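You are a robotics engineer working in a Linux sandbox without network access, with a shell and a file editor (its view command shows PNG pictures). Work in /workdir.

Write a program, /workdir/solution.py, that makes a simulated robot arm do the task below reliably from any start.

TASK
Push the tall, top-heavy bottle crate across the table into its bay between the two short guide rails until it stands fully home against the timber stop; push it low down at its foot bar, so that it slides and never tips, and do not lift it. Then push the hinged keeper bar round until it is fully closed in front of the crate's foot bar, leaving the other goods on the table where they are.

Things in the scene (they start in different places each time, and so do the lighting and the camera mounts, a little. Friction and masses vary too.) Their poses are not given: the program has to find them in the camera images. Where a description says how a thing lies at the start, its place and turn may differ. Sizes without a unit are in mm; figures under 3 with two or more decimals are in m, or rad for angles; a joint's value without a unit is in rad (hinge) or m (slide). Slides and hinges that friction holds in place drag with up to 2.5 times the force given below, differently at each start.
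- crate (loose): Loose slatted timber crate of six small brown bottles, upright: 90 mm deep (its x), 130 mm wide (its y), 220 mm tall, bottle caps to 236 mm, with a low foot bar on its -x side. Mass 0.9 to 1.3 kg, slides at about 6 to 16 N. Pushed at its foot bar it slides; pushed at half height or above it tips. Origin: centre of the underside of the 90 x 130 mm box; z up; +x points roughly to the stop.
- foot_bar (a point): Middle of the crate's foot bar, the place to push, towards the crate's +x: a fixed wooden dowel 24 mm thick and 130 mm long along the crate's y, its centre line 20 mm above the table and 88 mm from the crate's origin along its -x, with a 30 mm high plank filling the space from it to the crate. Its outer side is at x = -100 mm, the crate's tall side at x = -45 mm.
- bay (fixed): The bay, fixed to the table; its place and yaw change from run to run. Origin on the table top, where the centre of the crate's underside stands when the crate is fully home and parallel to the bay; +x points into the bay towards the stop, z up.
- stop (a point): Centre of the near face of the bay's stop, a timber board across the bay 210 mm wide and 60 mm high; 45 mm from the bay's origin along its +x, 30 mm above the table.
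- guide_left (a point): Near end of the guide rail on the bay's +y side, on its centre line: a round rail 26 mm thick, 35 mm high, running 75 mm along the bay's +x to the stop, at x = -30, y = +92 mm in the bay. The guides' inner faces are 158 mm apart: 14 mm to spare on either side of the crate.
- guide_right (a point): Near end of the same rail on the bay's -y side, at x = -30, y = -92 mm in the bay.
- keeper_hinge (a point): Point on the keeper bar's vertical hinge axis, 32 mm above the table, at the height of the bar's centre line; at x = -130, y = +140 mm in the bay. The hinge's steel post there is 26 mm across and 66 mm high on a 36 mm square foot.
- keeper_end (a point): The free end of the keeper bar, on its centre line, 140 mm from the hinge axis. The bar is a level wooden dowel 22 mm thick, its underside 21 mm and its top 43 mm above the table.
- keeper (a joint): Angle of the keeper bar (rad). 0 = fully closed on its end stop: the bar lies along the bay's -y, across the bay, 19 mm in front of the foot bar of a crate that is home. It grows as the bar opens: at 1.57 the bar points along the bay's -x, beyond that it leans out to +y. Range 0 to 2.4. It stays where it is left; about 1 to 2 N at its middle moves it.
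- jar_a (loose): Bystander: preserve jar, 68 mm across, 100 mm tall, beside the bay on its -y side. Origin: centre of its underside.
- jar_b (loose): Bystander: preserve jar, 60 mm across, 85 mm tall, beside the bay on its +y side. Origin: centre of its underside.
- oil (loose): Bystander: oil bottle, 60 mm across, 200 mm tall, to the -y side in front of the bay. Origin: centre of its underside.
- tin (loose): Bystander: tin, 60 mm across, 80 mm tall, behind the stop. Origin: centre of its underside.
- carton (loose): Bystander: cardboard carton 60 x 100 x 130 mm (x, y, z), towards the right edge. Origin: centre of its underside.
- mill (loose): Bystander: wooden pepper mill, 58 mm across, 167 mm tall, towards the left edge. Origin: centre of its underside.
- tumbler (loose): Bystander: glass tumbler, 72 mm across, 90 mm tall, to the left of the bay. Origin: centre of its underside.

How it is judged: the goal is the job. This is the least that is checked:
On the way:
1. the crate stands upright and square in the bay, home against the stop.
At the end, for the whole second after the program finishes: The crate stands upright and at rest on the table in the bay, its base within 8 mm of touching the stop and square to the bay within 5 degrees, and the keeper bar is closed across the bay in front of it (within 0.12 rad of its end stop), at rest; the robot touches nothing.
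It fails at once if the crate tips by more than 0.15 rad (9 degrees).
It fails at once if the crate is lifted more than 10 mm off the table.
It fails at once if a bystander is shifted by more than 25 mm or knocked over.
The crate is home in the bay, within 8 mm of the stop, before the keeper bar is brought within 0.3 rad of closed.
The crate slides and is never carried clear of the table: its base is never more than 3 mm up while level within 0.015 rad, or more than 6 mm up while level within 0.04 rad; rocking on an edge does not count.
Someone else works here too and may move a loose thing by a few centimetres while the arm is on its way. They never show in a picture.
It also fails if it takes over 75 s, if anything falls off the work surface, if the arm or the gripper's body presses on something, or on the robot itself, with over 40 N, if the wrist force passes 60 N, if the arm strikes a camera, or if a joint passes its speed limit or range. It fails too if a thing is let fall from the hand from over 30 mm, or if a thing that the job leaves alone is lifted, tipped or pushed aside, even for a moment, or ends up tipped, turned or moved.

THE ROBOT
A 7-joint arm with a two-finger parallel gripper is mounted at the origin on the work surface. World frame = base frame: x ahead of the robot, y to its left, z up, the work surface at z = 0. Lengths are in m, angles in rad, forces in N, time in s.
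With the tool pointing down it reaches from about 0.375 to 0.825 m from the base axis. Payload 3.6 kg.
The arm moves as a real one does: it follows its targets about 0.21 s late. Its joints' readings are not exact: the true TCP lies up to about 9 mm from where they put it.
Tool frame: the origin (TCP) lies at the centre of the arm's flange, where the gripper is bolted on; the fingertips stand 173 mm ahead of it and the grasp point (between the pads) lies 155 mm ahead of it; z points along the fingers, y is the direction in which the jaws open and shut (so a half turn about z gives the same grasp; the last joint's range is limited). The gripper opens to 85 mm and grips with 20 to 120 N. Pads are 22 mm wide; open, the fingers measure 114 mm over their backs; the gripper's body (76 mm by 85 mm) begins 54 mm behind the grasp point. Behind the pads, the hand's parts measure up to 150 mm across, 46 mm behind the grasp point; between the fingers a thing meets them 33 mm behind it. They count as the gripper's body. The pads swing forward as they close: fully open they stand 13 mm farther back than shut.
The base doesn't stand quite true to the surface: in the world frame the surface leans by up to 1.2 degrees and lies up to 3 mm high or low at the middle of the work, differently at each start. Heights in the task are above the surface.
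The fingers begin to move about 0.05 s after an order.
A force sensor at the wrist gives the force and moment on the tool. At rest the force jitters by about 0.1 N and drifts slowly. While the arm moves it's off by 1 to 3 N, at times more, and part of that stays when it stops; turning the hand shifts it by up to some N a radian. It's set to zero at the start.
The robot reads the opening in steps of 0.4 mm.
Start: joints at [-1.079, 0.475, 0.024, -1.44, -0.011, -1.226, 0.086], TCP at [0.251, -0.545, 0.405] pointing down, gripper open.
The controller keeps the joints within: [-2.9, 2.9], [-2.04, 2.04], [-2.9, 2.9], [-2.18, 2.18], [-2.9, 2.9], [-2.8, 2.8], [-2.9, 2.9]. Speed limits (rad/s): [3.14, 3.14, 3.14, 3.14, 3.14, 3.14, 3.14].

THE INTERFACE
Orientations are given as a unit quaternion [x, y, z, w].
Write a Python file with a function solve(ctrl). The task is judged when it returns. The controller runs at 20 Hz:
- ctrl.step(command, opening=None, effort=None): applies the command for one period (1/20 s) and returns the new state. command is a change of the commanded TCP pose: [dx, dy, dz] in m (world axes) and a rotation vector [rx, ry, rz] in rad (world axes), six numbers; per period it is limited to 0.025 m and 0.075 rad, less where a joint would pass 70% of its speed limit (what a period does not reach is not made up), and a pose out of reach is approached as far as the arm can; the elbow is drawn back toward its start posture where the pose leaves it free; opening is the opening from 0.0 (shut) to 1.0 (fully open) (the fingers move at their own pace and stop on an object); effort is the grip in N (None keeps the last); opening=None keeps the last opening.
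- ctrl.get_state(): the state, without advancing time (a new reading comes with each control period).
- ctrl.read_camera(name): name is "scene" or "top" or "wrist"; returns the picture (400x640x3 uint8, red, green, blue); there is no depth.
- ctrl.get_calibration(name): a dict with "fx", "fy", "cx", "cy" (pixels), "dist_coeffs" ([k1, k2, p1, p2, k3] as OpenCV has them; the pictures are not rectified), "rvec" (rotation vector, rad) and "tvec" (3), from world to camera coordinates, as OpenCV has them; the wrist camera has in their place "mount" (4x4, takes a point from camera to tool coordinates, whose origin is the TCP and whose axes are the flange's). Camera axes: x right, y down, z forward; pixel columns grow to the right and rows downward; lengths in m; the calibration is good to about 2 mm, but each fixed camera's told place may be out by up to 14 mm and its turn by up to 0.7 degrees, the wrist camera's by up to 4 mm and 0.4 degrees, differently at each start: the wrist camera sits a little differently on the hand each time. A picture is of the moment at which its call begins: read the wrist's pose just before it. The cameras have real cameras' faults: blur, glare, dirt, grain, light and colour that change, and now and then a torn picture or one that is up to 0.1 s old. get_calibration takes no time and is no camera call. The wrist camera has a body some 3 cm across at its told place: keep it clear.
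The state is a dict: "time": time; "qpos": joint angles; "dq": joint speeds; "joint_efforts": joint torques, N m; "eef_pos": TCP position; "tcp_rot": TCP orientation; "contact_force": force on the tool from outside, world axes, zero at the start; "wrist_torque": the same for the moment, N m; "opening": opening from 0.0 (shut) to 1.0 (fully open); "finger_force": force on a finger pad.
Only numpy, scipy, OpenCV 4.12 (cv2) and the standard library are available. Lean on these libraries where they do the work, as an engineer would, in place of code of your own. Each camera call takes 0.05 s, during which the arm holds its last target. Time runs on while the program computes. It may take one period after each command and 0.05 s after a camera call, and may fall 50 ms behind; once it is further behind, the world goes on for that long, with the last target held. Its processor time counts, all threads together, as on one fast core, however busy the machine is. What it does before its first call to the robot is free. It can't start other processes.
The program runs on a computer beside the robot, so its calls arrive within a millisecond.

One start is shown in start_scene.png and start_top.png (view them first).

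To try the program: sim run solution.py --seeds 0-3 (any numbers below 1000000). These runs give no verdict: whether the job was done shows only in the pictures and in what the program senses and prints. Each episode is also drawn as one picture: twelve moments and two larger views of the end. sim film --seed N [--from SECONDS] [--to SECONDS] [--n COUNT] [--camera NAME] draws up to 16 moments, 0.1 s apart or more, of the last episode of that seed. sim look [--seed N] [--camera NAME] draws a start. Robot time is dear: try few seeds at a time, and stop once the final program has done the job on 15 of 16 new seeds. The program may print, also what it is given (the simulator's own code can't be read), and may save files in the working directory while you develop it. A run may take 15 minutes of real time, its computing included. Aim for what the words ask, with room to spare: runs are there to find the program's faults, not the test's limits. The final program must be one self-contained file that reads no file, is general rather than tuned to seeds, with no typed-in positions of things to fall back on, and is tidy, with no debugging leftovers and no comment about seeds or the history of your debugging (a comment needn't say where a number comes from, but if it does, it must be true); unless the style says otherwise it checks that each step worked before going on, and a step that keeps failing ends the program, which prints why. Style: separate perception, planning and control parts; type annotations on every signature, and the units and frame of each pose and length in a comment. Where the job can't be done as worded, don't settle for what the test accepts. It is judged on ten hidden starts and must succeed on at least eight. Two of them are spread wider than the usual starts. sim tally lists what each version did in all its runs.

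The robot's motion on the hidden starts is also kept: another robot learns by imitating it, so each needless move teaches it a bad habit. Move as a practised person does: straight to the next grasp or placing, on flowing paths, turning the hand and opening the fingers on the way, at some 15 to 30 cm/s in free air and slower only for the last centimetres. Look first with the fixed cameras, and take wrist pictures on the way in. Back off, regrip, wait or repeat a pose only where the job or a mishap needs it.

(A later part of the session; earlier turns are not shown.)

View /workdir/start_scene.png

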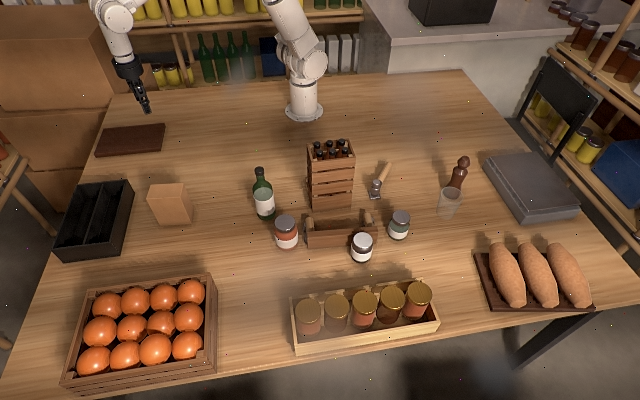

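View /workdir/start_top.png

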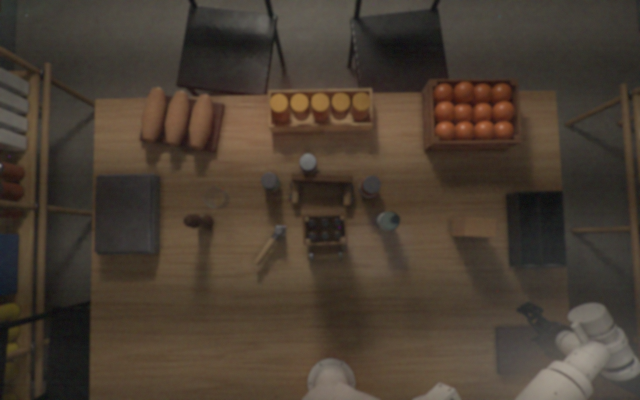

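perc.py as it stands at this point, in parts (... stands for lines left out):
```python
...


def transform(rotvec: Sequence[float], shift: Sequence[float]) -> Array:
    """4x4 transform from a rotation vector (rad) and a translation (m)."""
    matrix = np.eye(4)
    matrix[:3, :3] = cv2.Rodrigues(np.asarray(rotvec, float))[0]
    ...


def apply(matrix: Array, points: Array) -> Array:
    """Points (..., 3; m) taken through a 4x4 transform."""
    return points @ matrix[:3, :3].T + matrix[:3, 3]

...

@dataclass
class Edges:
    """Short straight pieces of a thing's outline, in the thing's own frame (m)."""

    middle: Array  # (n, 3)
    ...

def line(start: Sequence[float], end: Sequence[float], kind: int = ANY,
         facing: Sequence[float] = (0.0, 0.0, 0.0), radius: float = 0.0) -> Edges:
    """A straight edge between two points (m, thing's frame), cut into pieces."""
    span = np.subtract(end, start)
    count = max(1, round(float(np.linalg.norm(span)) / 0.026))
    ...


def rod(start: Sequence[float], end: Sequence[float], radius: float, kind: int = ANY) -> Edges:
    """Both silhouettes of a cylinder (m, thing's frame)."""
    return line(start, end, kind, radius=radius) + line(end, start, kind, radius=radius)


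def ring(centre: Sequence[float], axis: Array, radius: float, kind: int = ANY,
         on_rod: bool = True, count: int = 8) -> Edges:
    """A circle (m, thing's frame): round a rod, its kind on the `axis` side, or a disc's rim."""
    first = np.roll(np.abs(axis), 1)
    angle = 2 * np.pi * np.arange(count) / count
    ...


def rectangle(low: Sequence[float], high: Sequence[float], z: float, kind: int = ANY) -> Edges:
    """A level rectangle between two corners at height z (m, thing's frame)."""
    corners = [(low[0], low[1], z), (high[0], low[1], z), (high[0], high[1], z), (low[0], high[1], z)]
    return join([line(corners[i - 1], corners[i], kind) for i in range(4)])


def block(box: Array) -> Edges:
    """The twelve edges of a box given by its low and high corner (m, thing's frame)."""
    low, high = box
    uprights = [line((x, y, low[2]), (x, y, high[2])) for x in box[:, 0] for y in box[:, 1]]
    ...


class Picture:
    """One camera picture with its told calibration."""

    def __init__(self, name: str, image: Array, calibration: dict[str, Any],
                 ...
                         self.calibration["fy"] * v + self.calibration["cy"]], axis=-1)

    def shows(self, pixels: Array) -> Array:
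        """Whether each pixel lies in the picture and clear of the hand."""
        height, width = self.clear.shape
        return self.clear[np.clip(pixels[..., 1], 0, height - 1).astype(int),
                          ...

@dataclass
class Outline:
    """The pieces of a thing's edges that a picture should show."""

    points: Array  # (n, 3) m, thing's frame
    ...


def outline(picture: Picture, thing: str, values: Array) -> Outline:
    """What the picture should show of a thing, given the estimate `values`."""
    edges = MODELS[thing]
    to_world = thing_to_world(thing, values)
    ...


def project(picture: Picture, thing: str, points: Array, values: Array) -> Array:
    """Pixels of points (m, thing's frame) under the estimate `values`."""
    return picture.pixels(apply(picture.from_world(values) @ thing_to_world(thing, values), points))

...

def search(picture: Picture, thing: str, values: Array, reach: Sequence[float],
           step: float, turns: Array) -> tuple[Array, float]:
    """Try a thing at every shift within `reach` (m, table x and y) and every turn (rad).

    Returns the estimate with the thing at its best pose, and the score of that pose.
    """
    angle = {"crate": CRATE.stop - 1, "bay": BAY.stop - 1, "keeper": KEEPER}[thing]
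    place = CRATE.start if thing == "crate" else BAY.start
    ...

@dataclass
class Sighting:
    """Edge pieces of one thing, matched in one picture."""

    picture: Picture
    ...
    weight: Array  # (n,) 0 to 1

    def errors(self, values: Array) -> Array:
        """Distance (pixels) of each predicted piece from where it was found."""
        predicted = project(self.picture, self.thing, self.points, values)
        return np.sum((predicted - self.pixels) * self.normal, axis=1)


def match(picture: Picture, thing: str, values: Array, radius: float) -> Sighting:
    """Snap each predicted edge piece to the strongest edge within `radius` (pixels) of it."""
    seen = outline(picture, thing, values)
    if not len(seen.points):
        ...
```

```bash
cd /workdir; export OPENBLAS_NUM_THREADS=1; cat > solution.py <<'E'
"""Push the bottle crate home into its bay, then swing the keeper bar shut.

Perception fits edge models of the crate and the bay to all three cameras. Planning finds a
push along which both open fingers stay on the foot bar and the crate clears the rails. Control
follows the paths and ends each push on the wrist force. The hand stays upright with its camera
on the robot's side, where it cannot strike the tall crate.

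Units are m, rad, N and s. A "plane pose" is (x, y, yaw); a "hand pose" is the TCP's
(x, y, z, yaw) in the world frame, with the fingers pointing down.
"""
from __future__ import annotations

from collections.abc import Callable, Iterator, Sequence
from dataclasses import dataclass
from functools import cached_property
from typing import Any

import cv2
import numpy as np
from scipy.interpolate import BSpline
from scipy.optimize import least_squares
from scipy.spatial.transform import Rotation

Array = np.ndarray
cv2.setNumThreads(1)


class StepFailed(Exception):
    """A step of the job kept failing."""


# ======================================================================================
# Geometry
# ======================================================================================

# Crate frame, m.
CRATE_HALF_DEPTH, CRATE_HALF_WIDTH, CRATE_HEIGHT = 0.045, 0.065, 0.220
FOOT_BAR_X, FOOT_BAR_Z, FOOT_BAR_RADIUS = -0.088, 0.020, 0.012
# Bay frame, m.
RAIL_START_X, RAIL_Y, RAIL_Z, RAIL_RADIUS = -0.030, 0.092, 0.022, 0.013
HINGE = np.array([-0.130, 0.140])
KEEPER_Z, KEEPER_RADIUS = 0.032, 0.011
# Tool frame, m.
OPEN_TIP_Z, SHUT_TIP_Z, PAD_HALF_WIDTH = 0.160, 0.173, 0.011

EX, EY, EZ = np.eye(3)


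def transform(rotvec: Sequence[float], shift: Sequence[float]) -> Array:
    """4x4 transform from a rotation vector (rad) and a translation (m)."""
    matrix = np.eye(4)
    matrix[:3, :3] = cv2.Rodrigues(np.asarray(rotvec, float))[0]
    matrix[:3, 3] = shift
    return matrix


def apply(matrix: Array, points: Array) -> Array:
    """Points (..., 3; m) taken through a 4x4 transform."""
    return points @ matrix[:3, :3].T + matrix[:3, 3]


def turn(vector: Sequence[Any], angle: float | Array) -> Array:
    """A plane vector turned by an angle (rad); x and y may be arrays."""
    cos, sin = np.cos(angle), np.sin(angle)
    return np.array([cos * vector[0] - sin * vector[1], sin * vector[0] + cos * vector[1]])


def compose(frame: Array, local: Sequence[float]) -> Array:
    """A plane pose (m, rad) given in `frame`, expressed in that frame's parent."""
    return frame + np.array([*turn(local, frame[2]), local[2]])


def relative(frame: Array, pose: Array) -> Array:
    """A plane pose (m, rad) expressed in `frame`; the two share a parent frame."""
    return np.array([*turn(pose - frame, -frame[2]), pose[2] - frame[2]])


# ======================================================================================
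# Perception: edge models
# ======================================================================================

# What lies to the left of an edge, seen from outside: anything, shadow, or something colourless.
ANY, DARK, GREY = 0, 1, 2


@dataclass
class Edges:
    """Short straight pieces of a thing's outline, in the thing's own frame (m)."""

    middle: Array  # (n, 3)
    half: Array  # (n, 3) from the middle to the piece's end
    facing: Array  # (n, 3) outward normal of the surface it lies on, or zero
    radius: Array  # (n,) if not zero, the piece is a rod's axis and stands for its silhouette
    kind: Array  # (n,) ANY, DARK or GREY


def join(parts: Sequence[Edges]) -> Edges:
    """All the pieces of several sets of edges."""
    return Edges(*map(np.concatenate, zip(*(vars(part).values() for part in parts))))


def line(start: Sequence[float], end: Sequence[float], kind: int = ANY,
         facing: Sequence[float] = (0.0, 0.0, 0.0), radius: float = 0.0) -> Edges:
    """A straight edge between two points (m, thing's frame), cut into pieces."""
    span = np.subtract(end, start)
    count = max(1, round(float(np.linalg.norm(span)) / 0.026))
    middle = start + np.outer((np.arange(count) + 0.5) / count, span)
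    return Edges(middle, np.tile(span / (2 * count), (count, 1)), np.tile(facing, (count, 1)),
                 np.full(count, radius), np.full(count, kind))


def rod(start: Sequence[float], end: Sequence[float], radius: float, kind: int = ANY) -> Edges:
    """Both silhouettes of a cylinder (m, thing's frame)."""
    return join([line(start, end, kind, radius=radius), line(end, start, kind, radius=radius)])


def ring(centre: Sequence[float], axis: Array, radius: float, kind: int = ANY,
         on_rod: bool = True, count: int = 8) -> Edges:
    """A circle (m, thing's frame): round a rod, its kind on the `axis` side, or a disc's rim."""
    first = np.roll(np.abs(axis), 1)
    angle = 2 * np.pi * np.arange(count) / count
    outward = np.outer(np.cos(angle), first) + np.outer(np.sin(angle), np.cross(axis, first))
    return Edges(centre + radius * outward, np.cross(axis, outward) * radius * 0.35,
                 outward * on_rod, np.zeros(count), np.full(count, kind))


def rectangle(low: Sequence[float], high: Sequence[float], z: float, kind: int = ANY) -> Edges:
    """A level rectangle between two corners at height z (m, thing's frame)."""
    corners = [(low[0], low[1], z), (high[0], low[1], z),
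               (high[0], high[1], z), (low[0], high[1], z)]
    return join([line(corners[i - 1], corners[i], kind) for i in range(4)])


def block(box: Array) -> Edges:
    """The twelve edges of a box given by its low and high corner (m, thing's frame)."""
    low, high = box
    uprights = [line((x, y, low[2]), (x, y, high[2])) for x in box[:, 0] for y in box[:, 1]]
    return join([rectangle(low, high, low[2]), rectangle(low, high, high[2]), *uprights])


# Low and high corners of the solids that hide edges, each in its thing's frame (m).
CRATE_BOX = np.array([[-CRATE_HALF_DEPTH, -CRATE_HALF_WIDTH, 0.0],
                      [CRATE_HALF_DEPTH, CRATE_HALF_WIDTH, CRATE_HEIGHT]])
PLANK_BOX = np.array([[FOOT_BAR_X, -0.062, -0.001], [-0.040, 0.062, 0.016]])
STOP_BOX = np.array([[CRATE_HALF_DEPTH, -0.105, 0.0], [0.069, 0.105, 0.060]])
POST_BOX = np.array([[*(HINGE - 0.009), 0.0], [*(HINGE + 0.009), 0.066]])
SOLIDS = {"crate": (CRATE_BOX, PLANK_BOX), "bay": (STOP_BOX, POST_BOX)}


def crate_edges() -> Edges:
    """The box, its slat gaps, rim and bottle caps, and the banded foot bar (m, crate frame)."""
    x, y, top = CRATE_BOX[1]
    bar = np.array([FOOT_BAR_X, 0.0, FOOT_BAR_Z])
    parts = [block(CRATE_BOX), rod(bar - 0.044 * EY, bar + 0.044 * EY, FOOT_BAR_RADIUS)]
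    for side in (-1, 1):
        rim_x, rim_y = side * (x - 0.006), side * (y - 0.006)
        band = bar + side * 0.045 * EY, bar + side * 0.058 * EY
        parts += [line((rim_x, -side * 0.045, top), (rim_x, side * 0.045, top), DARK),
                  line((side * 0.026, rim_y, top), (-side * 0.026, rim_y, top), DARK),
                  ring(band[0], side * EY, 0.0135, GREY, count=12),
                  ring(band[1], -side * EY, 0.0135, GREY, count=12),
                  rod(*band, 0.0135, GREY),
                  ring(bar + side * y * EY, EY, FOOT_BAR_RADIUS)]
        parts += [ring((side * 0.0187, cap_y, 0.236), EZ, 0.0095, GREY, on_rod=False, count=6)
                  for cap_y in (-0.0375, 0.0, 0.0375)]
        parts += [line((x, side * 0.040, z), (x, -side * 0.040, z), DARK, facing=EX)
                  for z in np.array([0.082, 0.136, 0.187]) + side * 0.005]
    return join(parts)


def bay_edges() -> Edges:
    """The stop, the guide rails and the hinge post (m, bay frame)."""
    parts = [block(STOP_BOX),
             rectangle(HINGE - 0.018, HINGE + 0.018, 0.003, GREY),
             rod((*HINGE, 0.010), (*HINGE, 0.064), 0.013, GREY),
             ring((*HINGE, 0.066), EZ, 0.013, on_rod=False)]
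    for y in (-RAIL_Y, RAIL_Y):
        parts += [rod((RAIL_START_X, y, RAIL_Z), (CRATE_HALF_DEPTH, y, RAIL_Z), RAIL_RADIUS),
                  ring((RAIL_START_X, y, RAIL_Z), EX, RAIL_RADIUS)]
    return join(parts)


MODELS = {"crate": crate_edges(), "bay": bay_edges()}

# ======================================================================================
# Perception: fitting the models to pictures
# ======================================================================================

# Layout of the estimate. Its world frame is the one the arm's own readings give near the crate.
POSE = {"crate": slice(0, 3), "bay": slice(3, 6)}  # plane poses (m, rad), table frame
TABLE = slice(6, 9)  # lean about world x and y (rad), height at TABLE_PIVOT (m)
# Error of each camera's told pose: rotation vector (rad) and shift (m), camera frame.
CAMERA_ERROR = {"scene": slice(9, 15), "top": slice(15, 21), "wrist": slice(21, 27)}
ARM_ERROR = slice(27, 33)  # the same for the arm's reading in one wrist picture
AGE = slice(33, 34)  # how old that picture is (s)
SIZE = 34
# Standard deviation of each entry before anything is seen.
SPREAD = np.array([1.0] * 6 + [0.010, 0.010, 0.005] + ([0.007] * 3 + [0.008] * 3) * 2
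                  + [0.005] * 3 + [0.002] * 3 + [0.003] * 3 + [0.001] * 3 + [0.03])
TABLE_PIVOT = np.array([0.6, 0.0, 0.0])  # middle of the arm's reach; m, world
PIXEL_NOISE = {"scene": 0.6, "top": 0.7, "wrist": 1.3}  # scatter of a matched edge piece

# Where the hand covers the wrist picture (pixels).
OPEN_HAND = np.array([(0, 330), (60, 315), (135, 255), (180, 255), (180, 325), (150, 368),
                      (315, 368), (372, 330), (372, 255), (420, 255), (475, 320), (545, 325),
                      (600, 400), (0, 400)], np.int32)
SHUT_HAND = np.array([(60, 400), (140, 310), (235, 235), (325, 235), (420, 310), (510, 400)],
                     np.int32)


class Picture:
    """One camera picture with its told calibration."""

    def __init__(self, name: str, image: Array, calibration: dict[str, Any],
                 tool: Array, tool_rate: Array, opening: float) -> None:
        """`tool`: 4x4 tool-to-world (m); `tool_rate`: its twist (rad/s, m/s), tool frame."""
        self.name, self.calibration = name, calibration
        self.tool, self.tool_rate = tool, tool_rate
        logarithm = cv2.LUT(image, np.log(np.arange(256, dtype=np.float32) + 12))
        # Channel 0 is brightness, channel 1 rises from wood to grey; their slopes ignore exposure.
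        features = cv2.transform(logarithm, np.float32([[0.3, 0.4, 0.3], [-1.5, 0.0, 1.5]]))
        self.features = cv2.GaussianBlur(features, (0, 0), 1.3 if name == "wrist" else 0.7)
        self.clear = np.zeros(image.shape[:2], np.uint8)
        self.clear[4:-4, 4:-4] = 1
        if name == "wrist":
            cv2.fillPoly(self.clear, [OPEN_HAND if opening > 0.5 else SHUT_HAND], 0)

    @cached_property
    def gradient(self) -> Array:
        """Smoothed slopes per pixel: both channels along u, then both along v."""
        smooth = cv2.GaussianBlur(self.features, (0, 0), 2.0 if self.name == "wrist" else 0.7)
        slopes = cv2.merge([cv2.Sobel(smooth, -1, du, 1 - du, scale=1 / 8) for du in (1, 0)])
        return cv2.copyTo(slopes, self.clear)

    def from_world(self, values: Array) -> Array:
        """4x4 world-to-camera transform (m), corrected by the estimate `values`."""
        error = values[CAMERA_ERROR[self.name]]
        if self.name == "wrist":
            error = error + values[ARM_ERROR]
            back = -values[AGE] * self.tool_rate
            tool = self.tool @ transform(back[:3], back[3:])
            told = np.linalg.inv(tool @ self.calibration["mount"])
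        else:
            told = transform(self.calibration["rvec"], self.calibration["tvec"])
        return transform(error[:3], error[3:]) @ told

    def pixels(self, points: Array) -> Array:
        """Pixels (..., 2) of points (..., 3; m, camera frame); far outside the view they clip."""
        lens = self.calibration
        rays = points.reshape(-1, 3) / np.maximum(points.reshape(-1, 3)[:, 2:], 1e-3)
        rays[:, 2] = 1.0
        matrix = np.array([[lens["fx"], 0, lens["cx"]], [0, lens["fy"], lens["cy"]], [0, 0, 1]])
        rays[:, :2] = np.clip(rays[:, :2], (-1.1, -0.8), (1.1, 0.8))
        found = cv2.projectPoints(rays, np.zeros(3), np.zeros(3), matrix, lens["dist_coeffs"])[0]
        return found.reshape(*points.shape[:-1], 2)

    def shows(self, pixels: Array) -> Array:
        """Whether each pixel lies in the picture and clear of the hand."""
        height, width = self.clear.shape
        return self.clear[np.clip(pixels[..., 1], 0, height - 1).astype(int),
                          np.clip(pixels[..., 0], 0, width - 1).astype(int)] > 0


def table_to_world(values: Array) -> Array:
    """4x4 transform (m) from the table frame, whose z is 0 on the surface, to the world."""
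    lean_x, lean_y, height = values[TABLE]
    matrix = transform((lean_x, lean_y, 0.0), TABLE_PIVOT + height * EZ)
    matrix[:3, 3] -= matrix[:3, :3] @ TABLE_PIVOT
    return matrix


def thing_to_world(thing: str, values: Array) -> Array:
    """4x4 transform (m) from a thing's frame to the world."""
    x, y, yaw = values[POSE[thing]]
    return table_to_world(values) @ transform(yaw * EZ, (x, y, 0.0))


def project(picture: Picture, thing: str, points: Array, values: Array) -> Array:
    """Pixels of points (m, thing's frame) under the estimate `values`."""
    return picture.pixels(apply(picture.from_world(values) @ thing_to_world(thing, values), points))


def hidden(points: Array, eye: Array, values: Array) -> Array:
    """Whether the crate or the bay hides each point from the eye (m, world)."""
    result = np.zeros(len(points), bool)
    for thing, boxes in SOLIDS.items():
        to_thing = np.linalg.inv(thing_to_world(thing, values))
        local = apply(to_thing, points)
        rays = apply(to_thing, eye) - local + 1e-12
        for low, high in boxes:
            near, far = (low + 0.0005 - local) / rays, (high - 0.0005 - local) / rays
            enter, leave = np.minimum(near, far).max(axis=1), np.maximum(near, far).min(axis=1)
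            result |= (enter < leave) & (leave > 0)
    return result


@dataclass
class Outline:
    """The pieces of a thing's edges that a picture should show."""

    points: Array  # (n, 3) m, thing's frame
    kind: Array  # (n,)
    pixels: Array  # (n, 2)
    along: Array  # (n, 2) from a piece's middle to its end, pixels
    normal: Array  # (n, 2) unit vector to the piece's left


def outline(picture: Picture, thing: str, values: Array) -> Outline:
    """What the picture should show of a thing, given the estimate `values`."""
    edges = MODELS[thing]
    to_world = thing_to_world(thing, values)
    to_camera = picture.from_world(values) @ to_world
    eye = np.linalg.inv(to_camera)[:3, 3]
    sight = eye - edges.middle
    sight /= np.linalg.norm(sight, axis=1, keepdims=True)
    aside = np.cross(edges.half, sight)
    aside /= np.linalg.norm(aside, axis=1, keepdims=True) + 1e-12
    points = edges.middle + aside * edges.radius[:, None]
    pixels, ends = picture.pixels(apply(to_camera, np.stack([points, points + edges.half])))
    along = ends - pixels
    length = np.linalg.norm(along, axis=1)
    seen = ~edges.facing.any(axis=1) | (np.sum(edges.facing * sight, axis=1) > 0.3)
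    seen &= ~hidden(apply(to_world, points), apply(to_world, eye), values)
    seen &= picture.shows(pixels) & (length > 0.7)
    normal = along[seen, ::-1] * (1, -1) / length[seen, None]
    return Outline(points[seen], edges.kind[seen], pixels[seen], along[seen], normal)


def edge_strength(brightness: Array, greyness: Array, kind: Array) -> Array:
    """How like an edge of its kind each row of slopes (per pixel) is, from -1 to 1."""
    size = cv2.magnitude(brightness, greyness)
    size[kind == DARK] = -brightness[kind == DARK]
    size[kind == GREY] = greyness[kind == GREY]
    return size / (np.abs(size) + 0.06)


def search(picture: Picture, thing: str, values: Array, reach: Sequence[float],
           step: float, turns: Sequence[float]) -> tuple[Array, float]:
    """Try a thing at every shift within `reach` (m, table x and y) and every turn (rad).

    Returns the estimate with the thing at its best pose, and the score of that pose.
    """
    x, y, yaw = np.eye(SIZE)[POSE[thing]]
    axes = [step * np.arange(-round(span / step), round(span / step) + 1) for span in reach]
    shifts = np.stack(np.meshgrid(*axes)).reshape(2, -1).astype(np.float32)
    best, best_score = values, 0.0
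    for change in turns:
        trial = values + change * yaw
        seen = outline(picture, thing, trial)
        if len(seen.points) < 15:
            continue
        rates = np.stack([project(picture, thing, seen.points, trial + 1e-3 * axis) - seen.pixels
                          for axis in (x, y)], axis=-1) / 1e-3
        u, v = (np.float32(seen.pixels[:, [i]]) + np.float32(rates[:, i]) @ shifts for i in (0, 1))
        light_u, grey_u, light_v, grey_v = cv2.split(cv2.remap(picture.gradient, u, v, cv2.INTER_LINEAR))
        cos, sin = np.float32(seen.normal.T[..., None])
        across = edge_strength(light_u * cos + light_v * sin, grey_u * cos + grey_v * sin, seen.kind)
        along = edge_strength(light_u * sin - light_v * cos, grey_u * sin - grey_v * cos,
                              np.full(len(u), ANY))
        scores = (across - 0.5 * along).mean(axis=0)
        if scores.max() > best_score:
            shift_x, shift_y = shifts[:, scores.argmax()]
            best, best_score = trial + shift_x * x + shift_y * y, float(scores.max())
    return best, best_score


@dataclass
class Sighting:
    """Edge pieces of one thing, matched in one picture."""

    picture: Picture
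    thing: str
    points: Array  # (n, 3) m, thing's frame
    pixels: Array  # (n, 2) where each was found
    normal: Array  # (n, 2)
    weight: Array  # (n,) 0 to 1

    def errors(self, values: Array) -> Array:
        """Distance (pixels) of each predicted piece from where it was found."""
        predicted = project(self.picture, self.thing, self.points, values)
        return np.sum((predicted - self.pixels) * self.normal, axis=1)


def match(picture: Picture, things: Sequence[str], values: Array, radius: float) -> list[Sighting]:
    """Snap each predicted edge piece to the strongest edge within `radius` (pixels) of it."""
    sightings = []
    offsets = np.arange(-radius - 1.0, radius + 1.01, 0.25)
    for thing in things:
        seen = outline(picture, thing, values)
        if not len(seen.points):
            continue
        grid = np.float32(seen.pixels[:, None, None]
                          + np.linspace(-0.8, 0.8, 5)[:, None, None] * seen.along[:, None, None]
                          + offsets[:, None] * seen.normal[:, None, None])
        samples = cv2.remap(picture.features, grid.reshape(-1, len(offsets), 2), None,
                            cv2.INTER_CUBIC, borderMode=cv2.BORDER_REPLICATE)
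        profile = samples.reshape(-1, 5, len(offsets), 2).mean(axis=1)
        strength = edge_strength(*cv2.split(profile[:, 4:] - profile[:, :-4]), seen.kind)
        inner, places = strength[:, 1:-1], offsets[3:-3]
        peaks = inner * ((inner >= strength[:, :-2]) & (inner > strength[:, 2:]) & (inner > 0.15))
        chosen = (peaks * np.exp(-0.5 * (places / radius) ** 2)).argmax(axis=1)
        sightings.append(Sighting(picture, thing, seen.points,
                                  seen.pixels + places[chosen, None] * seen.normal, seen.normal,
                                  peaks[np.arange(len(chosen)), chosen]))
    return sightings


@dataclass
class Belief:
    """The estimate, laid out as above, with its covariance."""

    values: Array
    covariance: Array

    def forgetting(self, entries: slice, values: Array) -> Belief:
        """This belief with some entries back at their first spread, centred on `values`."""
        mean, covariance = self.values.copy(), self.covariance.copy()
        mean[entries] = values[entries]
        covariance[entries] = covariance[:, entries] = 0.0
        covariance[entries, entries] = np.diag(SPREAD[entries] ** 2)
        return Belief(mean, covariance)

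    def fitted(self, sightings: Sequence[Sighting], start: Array) -> Belief:
        """This belief updated by the sightings: a reweighted least-squares step from `start`."""
        nudges = 1e-5 * np.eye(SIZE)
        errors, jacobians, noises = [], [], []
        for sighting in sightings:
            camera = sighting.picture.name
            error = sighting.errors(start)
            jacobian = np.zeros((len(error), SIZE))
            for column in np.r_[POSE[sighting.thing], TABLE, CAMERA_ERROR[camera], AGE]:
                jacobian[:, column] = (sighting.errors(start + nudges[column]) - error) / 1e-5
            jacobian[:, ARM_ERROR] = jacobian[:, CAMERA_ERROR["wrist"]]
            errors.append(error)
            jacobians.append(jacobian)
            noises.append(np.full(len(error), PIXEL_NOISE[camera]))
        if not errors:
            return self
        error, jacobian, noise = map(np.concatenate, (errors, jacobians, noises))
        weight = trust = np.concatenate([sighting.weight for sighting in sightings]) / noise ** 2
        known = np.linalg.inv(self.covariance)
        for _ in range(6):
            information = known + jacobian.T @ (weight[:, None] * jacobian)
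            pull = known @ (self.values - start) - jacobian.T @ (weight * error)
            change = np.linalg.solve(information, pull)
            weight = trust / (1 + ((error + jacobian @ change) / noise) ** 2)
        return Belief(start + change, np.linalg.inv(information))

    def surprise(self, values: Array) -> float:
        """How many standard deviations `values` lie from this belief."""
        change = values - self.values
        return float(np.sqrt(change @ np.linalg.solve(self.covariance, change)))


def keeper_angle(pictures: Sequence[Picture], values: Array) -> tuple[float, float]:
    """The keeper's angle (rad) and the score for it: the dowel shows as a bright ridge."""
    angles = np.arange(-0.1, 2.5, 0.015)
    angle, radius, aside = np.meshgrid(angles, np.arange(0.045, 0.136, 0.009), (-0.012, 0.0, 0.012),
                                       indexing="ij")
    x, y = turn((aside, -radius), -angle)
    points = np.stack([x + HINGE[0], y + HINGE[1], np.full_like(x, KEEPER_Z)], axis=-1)
    middles = apply(thing_to_world("bay", values), points[:, :, 1]).reshape(-1, 3)
    total, count = np.zeros(len(angles)), np.zeros(len(angles))
    for picture in pictures:
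        pixels = project(picture, "bay", points, values)
        eye = np.linalg.inv(picture.from_world(values))[:3, 3]
        seen = picture.shows(pixels).all(axis=2) & ~hidden(middles, eye, values).reshape(x.shape[:2])
        light = cv2.remap(picture.features, np.float32(pixels.reshape(len(angles), -1, 2)), None,
                          cv2.INTER_LINEAR)[..., 0].reshape(x.shape)
        rise = light[..., [1]] - light[..., [0, 2]]
        total += (seen * (rise / (np.abs(rise) + 0.1)).mean(axis=2)).sum(axis=1)
        count += seen.sum(axis=1)
    scores = total / (count + 3)
    return float(angles[scores.argmax()]), float(scores.max())


class Perception:
    """Keeps track of the crate, the bay, the keeper and the table.

    The methods that yield do so between pieces of work, so that the arm can move meanwhile.
    """

    GOOD_SCORE = 0.25

    def __init__(self, take_picture: Callable[[str], Picture]) -> None:
        self.take_picture = take_picture
        self.belief = Belief(np.zeros(SIZE), np.diag(SPREAD ** 2))
        self.keeper = 0.0  # rad
        self.crate_in_view = False  # whether the last scene picture showed the crate

    @property
    def crate(self) -> Array:
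        """The crate's plane pose (m, rad), table frame."""
        return self.belief.values[POSE["crate"]]

    @property
    def bay(self) -> Array:
        """The bay's plane pose (m, rad), table frame."""
        return self.belief.values[POSE["bay"]]

    def survey(self) -> bool:
        """Find everything with the two fixed cameras; returns whether they saw it and agree."""
        top, scene = self.take_picture("top"), self.take_picture("scene")
        values = np.zeros(SIZE)
        values[POSE["crate"]] = *TABLE_PIVOT[:2], 0.0
        values[POSE["bay"]] = 10.0, 0.0, 0.0  # out of the way until the crate is found
        values, _ = search(top, "crate", values, (0.18, 0.28), 0.008, np.linspace(-0.6, 0.6, 9))
        values[POSE["bay"]] = compose(values[POSE["crate"]], (0.14, 0.0, 0.0))
        values, _ = search(top, "bay", values, (0.09, 0.12), 0.006, np.linspace(-0.56, 0.56, 15))
        sightings, scores = [], []
        for picture, reach in ((top, (0.009, 0.009)), (scene, (0.048, 0.039))):
            found = values
            for thing in MODELS:
                found, score = search(picture, thing, found, reach, 0.003, np.linspace(-0.08, 0.08, 5))
                scores.append(score)
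            sightings += match(picture, MODELS, found, 2.0)
            if picture is top:
                values = found
        prior = Belief(values, np.diag(SPREAD ** 2))
        belief = prior.fitted(sightings, prior.fitted(sightings, values).values)
        for radius in (2.0, 1.5):
            sightings = [s for p in (top, scene) for s in match(p, MODELS, belief.values, radius)]
            belief = prior.fitted(sightings, belief.values)
        self.belief = belief
        self.keeper, keeper_score = keeper_angle((top, scene), belief.values)
        LOG("survey", belief.values[:9], "rel", relative(self.bay, self.crate), "keeper", self.keeper, keeper_score, np.array(scores), prior.surprise(belief.values))  # DEV
        return min(scores) > self.GOOD_SCORE and prior.surprise(belief.values) < 7 and keeper_score > 0.1

    def follow_crate(self, scene: Picture, guess: Array) -> Iterator[None]:
        """Find the crate near `guess` (plane pose, table frame); adopt its pose if it has moved."""
        values = self.belief.values.copy()
        values[POSE["crate"]] = guess
        found, score = search(scene, "crate", values, (0.009, 0.009), 0.003, (-0.05, 0.0, 0.05))
        if score < 0.33:
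            for turns in np.linspace(-0.35, 0.35, 15).reshape(3, 5):
                yield
                found, score = max((found, score), search(scene, "crate", values, (0.07, 0.07), 0.004, turns),
                                   key=lambda result: result[1])
        self.crate_in_view = score > self.GOOD_SCORE
        yield
        if self.crate_in_view:
            belief = prior = self.belief.forgetting(POSE["crate"], found)
            for radius in (2.0, 1.5):
                belief = prior.fitted(match(scene, ["crate"], belief.values, radius), belief.values)
            change = relative(self.crate, belief.values[POSE["crate"]])
            LOG("scene", score, change)  # DEV
            if np.hypot(*change[:2]) > 0.004 or abs(change[2]) > 0.04:
                self.belief = belief
        else: LOG("scene LOST", score)  # DEV

    def tie_to_hand(self, wrist: Picture) -> Iterator[None]:
        """Use a wrist picture of the crate to place everything relative to the hand."""
        prior = self.belief.forgetting(slice(ARM_ERROR.start, SIZE), np.zeros(SIZE))
        found, score = search(wrist, "crate", prior.values, (0.024, 0.024), 0.002, (-0.03, 0.0, 0.03))
        if score < 0.15:
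            LOG("wrist poor", score)  # DEV
            return
        yield
        belief = prior.fitted(match(wrist, ["crate"], found, 5.0), prior.values)
        for radius in (4.0, 2.5):
            belief = prior.fitted(match(wrist, MODELS, belief.values, radius), belief.values)
        LOG("wrist", score, "z", wrist.tool[2, 3], "surprise", prior.surprise(belief.values), "d", (belief.values - prior.values)[:9] * 1000, "age", belief.values[AGE])  # DEV
        if prior.surprise(belief.values) < 6:
            self.belief = belief

    def watch(self, wrist_sees_crate: Callable[[], bool]) -> Iterator[None]:
        """Keep looking while the hand comes in: someone may move the crate."""
        while True:
            wrist = self.take_picture("wrist") if wrist_sees_crate() else None
            yield
            yield from self.follow_crate(self.take_picture("scene"), self.crate)
            yield
            if wrist and self.crate_in_view:
                yield from self.tie_to_hand(wrist)
            for _ in range(1 if wrist else 8):
                yield


# ======================================================================================
# Planning
# ======================================================================================

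PUSH_HEIGHT = OPEN_TIP_Z + 0.011  # TCP above the table (m) while pushing the crate
KEEPER_HEIGHT = SHUT_TIP_Z + 0.017  # the same while pushing the keeper
GRIP_X = FOOT_BAR_X - FOOT_BAR_RADIUS - PAD_HALF_WIDTH  # hand on the foot bar; m, crate frame
STAND_OFF = 0.022  # gap to the foot bar (m) where the push begins
LEVER = 0.105  # distance from the hinge (m) at which the keeper is pushed
KEEPER_TOUCH = KEEPER_RADIUS + PAD_HALF_WIDTH  # hand to the keeper's centre line when touching (m)


def spline_basis(controls: int, samples: int) -> Array:
    """Matrix that takes control points to samples of their clamped cubic B-spline."""
    knots = np.r_[np.zeros(3), np.linspace(0, 1, controls - 2), np.ones(3)]
    return BSpline.design_matrix(np.linspace(0, 1, samples), knots, 3).toarray()


def hand_pose(values: Array, frame: Array, local: Sequence[float], height: float) -> Array:
    """Hand pose (world) `height` (m) above the plane pose `local` of `frame` (table frame).

    At a local yaw of zero the jaws lie along the frame's y and the camera is on its -x side.
    """
    x, y, yaw = compose(frame, local)
    return np.array([*(apply(table_to_world(values), np.array([x, y, 0.0])) + height * EZ), yaw - np.pi])


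def approach_route(values: Array, start: Array) -> Array:
    """Control points (hand poses) from `start` over the goods and down behind the foot bar."""
    crate = values[POSE["crate"]]
    behind = GRIP_X - STAND_OFF
    end = hand_pose(values, crate, (behind, 0.0, 0.0), PUSH_HEIGHT)
    low = hand_pose(values, crate, (behind - 0.012, 0.0, 0.0), PUSH_HEIGHT + 0.005)
    if np.linalg.norm(start[:2] - end[:2]) < 0.1:
        back = start + np.array([*turn((-0.025, 0.0), crate[2]), 0.0, 0.0])
        return np.array([start, back, low, end])
    middle = hand_pose(values, crate, (behind - 0.010, 0.0, 0.0), PUSH_HEIGHT + 0.11)
    high = hand_pose(values, crate, (behind - 0.010, 0.0, 0.0), OPEN_TIP_Z + CRATE_HEIGHT + 0.04)
    high[3] += 0.15 * (start[3] - high[3])
    return np.array([start, 0.7 * start + 0.3 * high, 0.35 * start + 0.65 * high, high, middle, low, end])


def box_distance(x: Array, y: Array, low: Sequence[float], high: Sequence[float]) -> Array:
    """Signed distance (m) of plane points from a rectangle in the same frame."""
    out_x, out_y = np.maximum(low[0] - x, x - high[0]), np.maximum(low[1] - y, y - high[1])
    return np.hypot(np.maximum(out_x, 0), np.maximum(out_y, 0)) + np.minimum(np.maximum(out_x, out_y), 0)


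def clearances(x: Array, y: Array, yaw: Array) -> Array:
    """Gaps (m) between the crate at these plane poses (bay frame) and the rails and hinge post."""
    inner = RAIL_Y - RAIL_RADIUS
    low, high = (FOOT_BAR_X - FOOT_BAR_RADIUS, -CRATE_HALF_WIDTH), CRATE_BOX[1]
    gaps = [box_distance(*turn((HINGE[0] - x, HINGE[1] - y), -yaw), low, high) - 0.022]
    for side in (-1, 1):
        corner_x, corner_y = turn((CRATE_HALF_DEPTH, side * CRATE_HALF_WIDTH), yaw)
        gaps += [box_distance(x + corner_x, side * (y + corner_y), (RAIL_START_X, inner), (1.0, 1.0)),
                 box_distance(*turn((RAIL_START_X - x, side * inner - y), -yaw), low, high)]
    return np.concatenate(gaps, axis=-1)


def plan_push(start: Array) -> Array:
    """Plane poses of the crate (n, 3; m, rad, bay frame) from `start` to home.

    Two fingers carry the crate with them as long as the push force stays inside their friction
    cone and its line passes between them. The force follows from an ellipsoid model of the
    crate's friction on the table.
    """
    pressure_x = 0.020  # centre of pressure while sliding; m, crate frame
    gyration = 0.070  # radius over which the table's friction acts (m)
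    basis = spline_basis(8, 40)
    x = np.linspace(min(start[0], -0.01), 0.0, len(basis))

    def path(free: Array) -> tuple[Array, Array]:
        controls = np.zeros((*free.shape[:-1], 2, 8))
        controls[..., 0] = start[1:]
        controls[..., 1:6] = free.reshape(*free.shape[:-1], 2, 5) * [[0.01], [0.1]]
        curves = controls @ basis.T
        return curves[..., 0, :], curves[..., 1, :]

    def costs(free: Array) -> Array:
        y, yaw = path(free)
        ahead, aside = turn((np.diff(x), np.diff(y)), -yaw[..., 1:])
        ahead = np.maximum(ahead, 1e-4)
        bend = np.diff(yaw) / ahead
        slant = aside / ahead + bend * pressure_x
        arm = bend * gyration ** 2 + slant * (pressure_x - GRIP_X)
        return np.concatenate([
            arm / 0.03, slant / 0.3, np.diff(bend) / 1.5, np.diff(slant) / 0.1,
            np.maximum(np.abs(arm) - 0.030, 0) / 0.002,
            np.maximum(np.abs(slant) - 0.45, 0) / 0.03,
            np.maximum(0.010 - clearances(x, y, yaw), 0) / 0.001], axis=-1)

    def jacobian(free: Array) -> Array:
        return (costs(free + 1e-5 * np.eye(len(free))) - costs(free)).T / 1e-5

    guess = np.outer(start[1:] / (0.01, 0.1), (0.8, 0.5, 0.2, 0.0, 0.0)).ravel()
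    best = least_squares(costs, guess, jacobian, ftol=1e-3, max_nfev=25).x
    return np.column_stack([x, *path(best)])


def push_path(values: Array) -> Array:
    """Hand poses that close the gap to the foot bar and push the crate home."""
    crate, bay = values[POSE["crate"]], values[POSE["bay"]]
    plan = plan_push(relative(bay, crate))
    LOG("plan clearance", clearances(*plan.T).min(), "yaw range", plan[:, 2].min(), plan[:, 2].max())  # DEV
    lead_in = [hand_pose(values, crate, (GRIP_X - gap, 0.0, 0.0), PUSH_HEIGHT)
               for gap in np.linspace(STAND_OFF, 0.0, 6, endpoint=False)]
    return np.array(lead_in + [hand_pose(values, compose(bay, pose), (GRIP_X, 0.0, 0.0), PUSH_HEIGHT)
                               for pose in plan])


def keeper_pose(values: Array, angle: float, height: float = KEEPER_HEIGHT, gap: float = 0.0) -> Array:
    """Hand pose `gap` (m) off the outer side of the keeper at `angle` (rad), `height` (m) up.

    The hand turns a little with the bar, which keeps the last joint inside its range.
    """
    place = HINGE + turn((-KEEPER_TOUCH - gap, -LEVER), -angle)
    return hand_pose(values, values[POSE["bay"]], (*place, 0.25 * angle), height)


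def keeper_route(values: Array, start: Array, angle: float) -> Array:
    """Control points (hand poses) from `start` over the keeper at `angle` (rad) and down behind it."""
    over = KEEPER_HEIGHT + 0.062
    back = start + np.array([*turn((-0.02, 0.0), values[POSE["bay"]][2]), 0.0, 0.0])
    before = keeper_pose(values, angle, over, -0.07)
    rise = 0.75 * back + 0.25 * before
    rise[2] = before[2]
    return np.array([start, back, rise, before, keeper_pose(values, angle, over, 0.025),
                     keeper_pose(values, angle, KEEPER_HEIGHT + 0.025, 0.030),
                     keeper_pose(values, angle, KEEPER_HEIGHT, 0.030),
                     keeper_pose(values, angle, KEEPER_HEIGHT, 0.018)])


def keeper_path(values: Array, angle: float) -> Array:
    """Hand poses that sweep the keeper from `angle` (rad) to closed."""
    return np.array([keeper_pose(values, a) for a in np.linspace(angle + 0.018 / LEVER, 0.0, 60)])


def leave_route(values: Array, start: Array) -> Array:
    """Control points (hand poses) that take the hand back and up from `start`."""
    back = np.array([*turn((-1.0, 0.0), values[POSE["bay"]][2]), 0.0, 0.0])
    up = np.array([0.0, 0.0, 1.0, 0.0])
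    return start + np.array([0 * back, 0.012 * back, 0.02 * back + 0.03 * up, 0.02 * back + 0.08 * up])


# ======================================================================================
# Control
# ======================================================================================

PERIOD, LAG = 0.05, 0.21  # s
ACCELERATION = 0.5  # m/s^2
TURN_RADIUS = 0.2  # m of path that one rad of hand turn counts as


def arc_lengths(path: Array) -> Array:
    """Distance (m) along a path of hand poses, turns included."""
    return np.r_[0.0, np.cumsum(np.linalg.norm(np.diff(path, axis=0) * (1, 1, 1, TURN_RADIUS), axis=1))]


def interpolate(where: float, knots: Array, rows: Array) -> Array:
    """The row that lies at `where` among rows given at rising `knots`."""
    return np.array([np.interp(where, knots, column) for column in rows.T])


def pointing_down(yaw: float) -> Rotation:
    """Tool orientation (world) with the fingers down and the tool's x at `yaw` (rad)."""
    return Rotation.from_euler("xz", (np.pi, yaw))


class Arm:
    """Moves the upright hand along paths and reads the sensors."""

    def __init__(self, ctrl: Any) -> None:
        self.ctrl = ctrl
        self.state = ctrl.get_state()
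        self.previous = self.state
        self.target = self.pose  # hand pose wanted now
        self.sent = self.pose  # hand pose that the commands so far add up to
        self.shortfall = np.zeros(4)  # what the arm has failed to make of them
        self.history = [np.r_[self.state["time"], self.sent]]
        self.speed = 0.0  # m/s along the path
        self.opening = 1.0
        self.forces = [self.state["contact_force"]]  # N, world

    @property
    def pose(self) -> Array:
        """Measured hand pose; its yaw lies between -3/2 pi and pi/2."""
        x, y, _ = Rotation.from_quat(self.state["tcp_rot"]).apply(EX)
        return np.array([*self.state["eef_pos"], np.arctan2(x, -y) - np.pi / 2])

    def usual_force(self, periods: int = 8, before: int = 0) -> Array:
        """Median wrist force (N, world) over some periods that ended `before` periods ago."""
        return np.median(self.forces[:max(1, len(self.forces) - before)][-periods:], axis=0)

    def take_picture(self, name: str) -> Picture:
        """A picture from one camera, with the hand's pose and motion at that moment."""
        state = self.ctrl.get_state()
        image = self.ctrl.read_camera(name)
        now, then = (transform(Rotation.from_quat(s["tcp_rot"]).as_rotvec(), s["eef_pos"])
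                     for s in (state, self.previous))
        moved = np.linalg.inv(then) @ now
        rate = np.r_[Rotation.from_matrix(moved[:3, :3]).as_rotvec(), moved[:3, 3]]
        rate /= max(state["time"] - self.previous["time"], PERIOD)
        SAVE.append((name, state, image, rate))  # DEV
        return Picture(name, image, self.ctrl.get_calibration(name), now, rate, state["opening"])

    def step(self, target: Array, free: bool = True) -> float:
        """Command a hand pose for one period; returns the time (s) since the last command.

        In `free` air, motion that the arm left out at a joint's limit is made up.
        """
        self.target = target
        change = target + self.shortfall - self.sent
        change /= max(1.0, np.linalg.norm(change[:3]) / 0.022, abs(change[3]) / 0.065)
        self.sent = self.sent + change
        fingers = Rotation.from_quat(self.state["tcp_rot"]).apply(EZ)
        righting = 0.05 * np.cross(fingers, -EZ)[:2] * free
        self.previous = self.state
        self.state = self.ctrl.step(np.r_[change[:3], righting, change[3]], opening=self.opening)
        self.forces.append(self.state["contact_force"])
        self.history = self.history[-12:] + [np.r_[self.state["time"], self.sent]]
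        if free:
            history = np.array(self.history)
            due = interpolate(self.state["time"] - LAG, history[:, 0], history[:, 1:])
            self.shortfall += 0.12 * (due - self.pose - self.shortfall)
        TRACE.append(dict(self.state, target=target, short=self.shortfall.copy(), pose=self.pose))  # DEV
        return self.state["time"] - self.previous["time"]

    def halt(self, give: Sequence[float] = (0.0, 0.0, 0.0)) -> None:
        """Cancel the motion still under way and yield by `give` (m, world)."""
        self.speed = 0.0
        self.step(self.pose + np.r_[give, 0.0], free=False)

    def advance(self, remaining: float, top_speed: float, end_speed: float, elapsed: float) -> float:
        """Distance (m) to cover next, with `remaining` (m) to go; speeds in m/s."""
        braking = np.sqrt(end_speed ** 2 + 2 * 0.6 * ACCELERATION * max(remaining, 0.0))
        self.speed = min(top_speed, self.speed + ACCELERATION * PERIOD, braking)
        return self.speed * min(elapsed, 2 * PERIOD)

    def glide(self, route: Callable[[], Array], top_speed: float, end_speed: float,
              work: Iterator[None] = iter(())) -> bool:
        """Follow the spline of `route`, which may change on the way; speeds in m/s.

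        Does one piece of `work` each period. Returns False if the hand met something.
        """
        controls = route()
        basis = spline_basis(len(controls), 120)
        share = np.linspace(0.0, 1.0, len(basis))
        progress, elapsed, began = 0.0, PERIOD, self.state["time"]
        while True:
            change = route() - controls
            distance = np.abs(change * (1, 1, 1, TURN_RADIUS)).max()
            controls = controls + change * min(0.4, 0.006 / (distance + 1e-9))
            path = basis @ controls
            lengths = arc_lengths(path)
            done = np.interp(progress, share, lengths)
            done += self.advance(lengths[-1] - done, top_speed, end_speed, elapsed)
            progress = np.interp(done, lengths, share)
            settled = self.state["time"] - began > 0.5
            elapsed = self.step(interpolate(done, lengths, path), free=settled)
            if self.state["time"] - began > 1.0 and np.linalg.norm(self.forces[-1] - self.usual_force(3, 2)) > 12:
                self.halt(0.004 * EZ)
                return False
            if progress >= 1.0 and distance < 0.002:
                return True
            next(work, None)

    def push(self, path: Array, top_speed: float, press: float, limit: float) -> bool:
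        """Follow hand poses that bring something to its stop, and creep on until it is felt.

        The stop is a rise of `press` (N) over the drag; a force of `limit` (N) ends the push
        anywhere. Returns whether the stop was felt near the end of the path.
        """
        creep_speed, creep_zone, overrun = 0.012, 0.007, 0.016  # m/s, m, m
        forward = np.r_[turn((-1.0, 0.0), path[-1, 3]), 0.0]
        path = np.vstack([self.target, path[1:], path[-1] + overrun * np.r_[forward, 0.0]])
        lengths = arc_lengths(path)
        zero, drag = self.usual_force(4), None
        done, elapsed = 0.0, PERIOD
        while done < lengths[-1]:
            speed = 0.05 if done < STAND_OFF + 0.005 else top_speed
            done += self.advance(lengths[-2] - creep_zone - done, speed, creep_speed, elapsed)
            elapsed = self.step(interpolate(done, lengths, path), free=False)
            short = (path[-2] - self.pose)[:3] @ forward
            if drag is None and short < 2 * creep_zone:
                drag = self.usual_force()
            force = self.forces[-1] - zero
            felt = drag is not None and (drag - self.forces[-1]) @ forward > press
            if felt or np.linalg.norm(force) > limit:
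                LOG("stop", felt, "short", short, "force", force, "drag", None if drag is None else drag - zero)  # DEV
                self.halt(0.002 * force / np.linalg.norm(force))
                return drag is not None
        self.halt()
        return False


# ======================================================================================
# The job
# ======================================================================================

ATTEMPTS = 3


def finish(work: Iterator[None]) -> None:
    """Do all of a piece of perception work at once."""
    for _ in work:
        pass


def push_crate_home(arm: Arm, eyes: Perception) -> None:
    """Bring the open fingers behind the foot bar and push until the crate stands at the stop."""
    def wrist_sees_crate() -> bool:
        x, y, z, yaw = arm.pose
        ahead, aside, _ = relative(np.array([x, y, yaw + np.pi]), eyes.crate)
        return np.hypot(ahead, aside) < 0.24 and ahead > abs(aside) and z > PUSH_HEIGHT + 0.04

    for _ in range(ATTEMPTS):
        start = arm.target
        if not arm.glide(lambda: approach_route(eyes.belief.values, start), 0.28, 0.04,
                         eyes.watch(wrist_sees_crate)):
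            trouble = "the hand met something on its way to the foot bar"
            LOG(trouble)  # DEV
            finish(eyes.follow_crate(arm.take_picture("scene"), eyes.crate))
            continue
        LOG("push from", relative(eyes.bay, eyes.crate), "table", eyes.belief.values[TABLE], arm.state["qpos"])  # DEV
        felt = arm.push(push_path(eyes.belief.values), 0.08, press=7.0, limit=35.0)
        x, y, _, yaw = arm.pose
        finish(eyes.follow_crate(arm.take_picture("scene"),
                                 compose(np.array([x, y, yaw + np.pi]), (-GRIP_X, 0.0, 0.0))))
        x, y, yaw = relative(eyes.bay, eyes.crate)
        LOG("crate in bay", np.array([x, y, yaw]), felt)  # DEV
        if felt and (not eyes.crate_in_view or (x > -0.007 and abs(yaw) < 0.06)):
            return
        trouble = f"it stands {-1000 * x:.0f} mm short and {np.degrees(yaw):.0f} degrees askew"
    raise StepFailed(f"the crate is not home: {trouble}")


def close_keeper(arm: Arm, eyes: Perception) -> None:
    """Hop over the keeper, shutting the fingers on the way, and sweep it on to its end stop."""
    def shut_once_lifted() -> Iterator[None]:
        while arm.pose[2] < keeper_pose(values, 0.0)[2]:
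            yield
        arm.opening = 0.0

    values, angle = eyes.belief.values, eyes.keeper
    for _ in range(ATTEMPTS):
        route = keeper_route(values, arm.target, angle)
        if not arm.glide(lambda: route, 0.22, 0.05, shut_once_lifted()):
            trouble = "the hand met something on its way behind the bar"
            LOG(trouble)  # DEV
            angle += 0.2
            continue
        felt = arm.push(keeper_path(values, angle), 0.16, press=4.0, limit=20.0)
        route = leave_route(values, arm.target)
        arm.glide(lambda: route, 0.18, 0.01)
        for _ in range(5):
            arm.step(arm.target)
        angle, score = keeper_angle([arm.take_picture("wrist"), arm.take_picture("scene")], values)
        LOG("keeper", angle, score, felt)  # DEV
        if felt and angle < 0.1:
            return
        trouble = f"it stands {angle:.2f} rad open"
    raise StepFailed(f"the keeper is not closed: {trouble}")


def solve(ctrl: Any) -> None:
    """Do the job, or print why it had to stop."""
    global CTRL; CTRL = ctrl  # DEV
    arm = Arm(ctrl)
    eyes = Perception(arm.take_picture)
    try:
        if not any(eyes.survey() for _ in range(2 * ATTEMPTS)):
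            raise StepFailed("the fixed cameras do not show the crate, the bay and the keeper")
        push_crate_home(arm, eyes)
        close_keeper(arm, eyes)
        print("Done: the crate is home and the keeper is closed.")
    except StepFailed as failure:
        print(f"Stopped: {failure}.")
    finally: DUMP(ctrl, eyes)  # DEV
import pickle, time  # DEV
SAVE, TRACE, CTRL = [], [], None  # DEV
np.set_printoptions(precision=3, suppress=True, linewidth=200)  # DEV
def LOG(*a): print("%.2f" % (CTRL.get_state()["time"] if CTRL else 0), *[round(float(x), 4) if isinstance(x, (float, np.floating)) else x for x in a])  # DEV
def DUMP(ctrl, eyes): n = "r/%d.pkl" % (time.time_ns() // 1000 % 10**10); print(n); pickle.dump(dict(cal={n: ctrl.get_calibration(n) for n in ("scene", "top", "wrist")}, img=SAVE, st=TRACE, v=eyes.belief.values), open(n, "wb"))  # DEV
E
mkdir -p r; cat > off.py <<'E'
import pickle,time
from solution import *
import solution as S
def pic(L,e):
    n,s,im=e[:3]
    p=Picture(n,im,L['cal'][n],transform(Rotation.from_quat(s['tcp_rot']).as_rotvec(),s['eef_pos']),e[3] if len(e)>3 else np.zeros(6),s['opening']);p.im=im;return p
def draw(p,v,z=1):
    im=cv2.resize(p.im,None,fx=z,fy=z,interpolation=cv2.INTER_CUBIC)
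    for t in MODELS:
        o=outline(p,t,v)
        for c,a,k in zip(o.pixels,o.along,o.kind):
            f=lambda q:tuple(int(x) for x in ((q+.5)*z-.5)*16)
            cv2.line(im,f(c-a*.6),f(c+a*.6),[(0,255,0),(255,0,255),(0,160,255)][k],1,cv2.LINE_AA,4)
    return im
if __name__=='__main__':
  for i in range(17):
    L=pickle.load(open(f'f/{i}.pkl','rb'));t=time.process_time()
    e=Perception(lambda n:pic(L,L['img'][0 if n=='scene' else 1]));ok=e.survey();t1=time.process_time()
    finish(e.follow_crate(pic(L,L['img'][2]),e.crate));t2=time.process_time()
    push_path(e.belief.values);t3=time.process_time()
    print('   ',i,ok,np.array([t1-t,t2-t1,t3-t2]))
E
python3 off.py
```

```text
0.00 survey [ 0.536 -0.032 -0.111  0.638 -0.069 -0.202  0.013  0.005 -0.001] rel [-0.107  0.016  0.092] keeper 2.105 0.4248 [0.402 0.387 0.397 0.415] 2.1333
0.00 scene 0.4196 [-0. -0. -0.]
0.00 plan clearance 0.0041 yaw range -0.0456 0.1162
    0 True [0.278 0.02  0.009]
0.00 survey [ 0.546 -0.003  0.144  0.672  0.024  0.178  0.005  0.018 -0.007] rel [-0.129 -0.004 -0.035] keeper 2.045 0.1683 [0.429 0.387 0.385 0.462] 3.0013
0.00 scene 0.4361 [ 0.     0.    -0.001]
0.00 plan clearance 0.0105 yaw range -0.035 0.05
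    1 True [0.232 0.022 0.006]
0.00 survey [ 0.533 -0.025 -0.341  0.645 -0.052 -0.168  0.015 -0.002 -0.003] rel [-0.116  0.008 -0.172] keeper 1.955 0.4318 [0.441 0.411 0.4   0.437] 2.3695
0.00 scene 0.4234 [0.001 0.    0.006]
0.00 plan clearance 0.0121 yaw range -0.1721 0.0128
    2 True [0.299 0.021 0.004]
0.00 survey [ 0.508 -0.023 -0.099  0.645 -0.015  0.032 -0.    -0.009 -0.003] rel [-0.137 -0.004 -0.132] keeper 2.15 0.2267 [0.452 0.427 0.302 0.385] 1.4144
0.00 scene 0.3111 [ 0.001  0.004 -0.078]
0.00 plan clearance 0.0098 yaw range -0.2098 0.087
    3 True [0.23  0.097 0.008]
0.00 survey [ 0.573 -0.068 -0.293  0.687 -0.084 -0.178  0.004  0.008 -0.002] rel [-0.115 -0.005 -0.115] keeper 2.21 0.4999 [0.425 0.404 0.387 0.426] 2.377
0.00 scene 0.3808 [-0.    -0.    -0.003]
0.00 plan clearance 0.0094 yaw range -0.1145 0.0708
    4 True [0.244 0.025 0.007]
0.00 survey [ 0.505  0.076 -0.273  0.643  0.07  -0.093  0.012  0.008 -0.007] rel [-0.138 -0.006 -0.18 ] keeper 1.85 0.4895 [0.397 0.402 0.398 0.459] 3.0288
0.00 scene 0.3871 [-0.001  0.     0.001]
0.00 plan clearance 0.0095 yaw range -0.1803 0.1343
    5 True [0.416 0.027 0.013]
0.00 survey [ 0.518  0.023 -0.108  0.619  0.015 -0.04  -0.001  0.01  -0.003] rel [-0.101  0.004 -0.068] keeper 2.195 0.4894 [0.429 0.397 0.378 0.411] 1.6291
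0.00 scene 0.4002 [-0.001  0.     0.006]
0.00 plan clearance 0.0138 yaw range -0.0677 0.0
    6 True [0.351 0.031 0.004]
0.00 survey [ 0.517  0.112  0.021  0.642  0.084 -0.106  0.011 -0.009 -0.003] rel [-0.128  0.015  0.128] keeper 2.225 0.4458 [0.451 0.382 0.431 0.41 ] 2.2384
0.00 scene 0.4408 [ 0.     0.    -0.001]
0.00 plan clearance 0.0078 yaw range -0.1288 0.1276
    7 True [0.382 0.038 0.016]
0.00 survey [ 0.564  0.109  0.061  0.668  0.127  0.109 -0.009  0.007 -0.005] rel [-0.106 -0.006 -0.049] keeper 1.91 0.3459 [0.458 0.404 0.395 0.42 ] 2.2725
0.00 scene 0.4431 [0.    0.    0.001]
0.00 plan clearance 0.0096 yaw range -0.0485 0.063
    8 True [0.34  0.031 0.009]
0.00 survey [ 0.584 -0.031  0.284  0.697 -0.036  0.113 -0.006  0.008 -0.004] rel [-0.111  0.017  0.171] keeper 1.865 0.4672 [0.36  0.397 0.379 0.467] 2.4007
0.00 scene 0.3893 [ 0.    -0.    -0.009]
0.00 plan clearance 0.0005 yaw range -0.0677 0.1705
    9 True [0.263 0.02  0.007]
0.00 survey [ 0.549 -0.034 -0.002  0.67  -0.035 -0.147  0.009  0.016 -0.005] rel [-0.12  -0.017  0.145] keeper 2.06 0.3657 [0.451 0.411 0.413 0.439] 2.6058
0.00 scene 0.4344 [-0.001  0.     0.005]
0.00 plan clearance 0.0099 yaw range 0.0 0.1448
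    10 True [0.3   0.024 0.006]
0.00 survey [ 0.512  0.065 -0.338  0.641  0.023 -0.184 -0.004  0.003 -0.005] rel [-0.134  0.017 -0.154] keeper 2.255 0.4391 [0.352 0.395 0.415 0.451] 1.9142
0.00 scene 0.4462 [-0. -0.  0.]
0.00 plan clearance 0.0109 yaw range -0.1543 0.0
    11 True [0.246 0.02  0.004]
0.00 survey [ 0.523  0.129 -0.287  0.65   0.123 -0.135 -0.002 -0.005 -0.008] rel [-0.127 -0.011 -0.152] keeper 2.195 0.503 [0.444 0.426 0.366 0.382] 2.7686
0.00 scene 0.402 [-0.001  0.    -0.003]
0.00 plan clearance 0.0083 yaw range -0.1521 0.1131
    12 True [0.252 0.022 0.009]
0.00 survey [ 0.534  0.084 -0.307  0.668  0.054 -0.102  0.002  0.01  -0.003] rel [-0.137  0.016 -0.205] keeper 2.225 0.3416 [0.401 0.388 0.425 0.449] 2.1765
0.00 scene 0.4372 [ 0.    -0.     0.007]
0.00 plan clearance 0.0133 yaw range -0.2052 0.0
    13 True [0.23  0.022 0.004]
0.00 survey [ 0.562 -0.032  0.24   0.676 -0.017  0.146 -0.001 -0.004 -0.002] rel [-0.116  0.002  0.094] keeper 2.015 0.6041 [0.363 0.412 0.363 0.445] 1.7135
0.00 scene 0.3903 [ 0.     0.001 -0.016]
0.00 plan clearance 0.0098 yaw range -0.0532 0.0942
    14 True [0.231 0.019 0.006]
0.00 survey [ 0.543  0.148 -0.259  0.662  0.141 -0.186  0.016  0.003 -0.005] rel [-0.118 -0.015 -0.073] keeper 2.03 0.514 [0.435 0.444 0.404 0.457] 2.8417
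0.00 scene 0.4541 [ 0.    -0.    -0.005]
0.00 plan clearance 0.0075 yaw range -0.0833 0.0699
    15 True [0.233 0.023 0.007]
0.00 survey [ 0.515 -0.     0.08   0.632  0.012 -0.065 -0.006  0.005 -0.006] rel [-0.116 -0.02   0.145] keeper 1.865 0.591 [0.416 0.416 0.35  0.377] 2.7511
0.00 scene 0.3985 [-0.001  0.    -0.001]
0.00 plan clearance 0.0096 yaw range 0.0 0.1651
    16 True [0.36  0.03  0.009]
```

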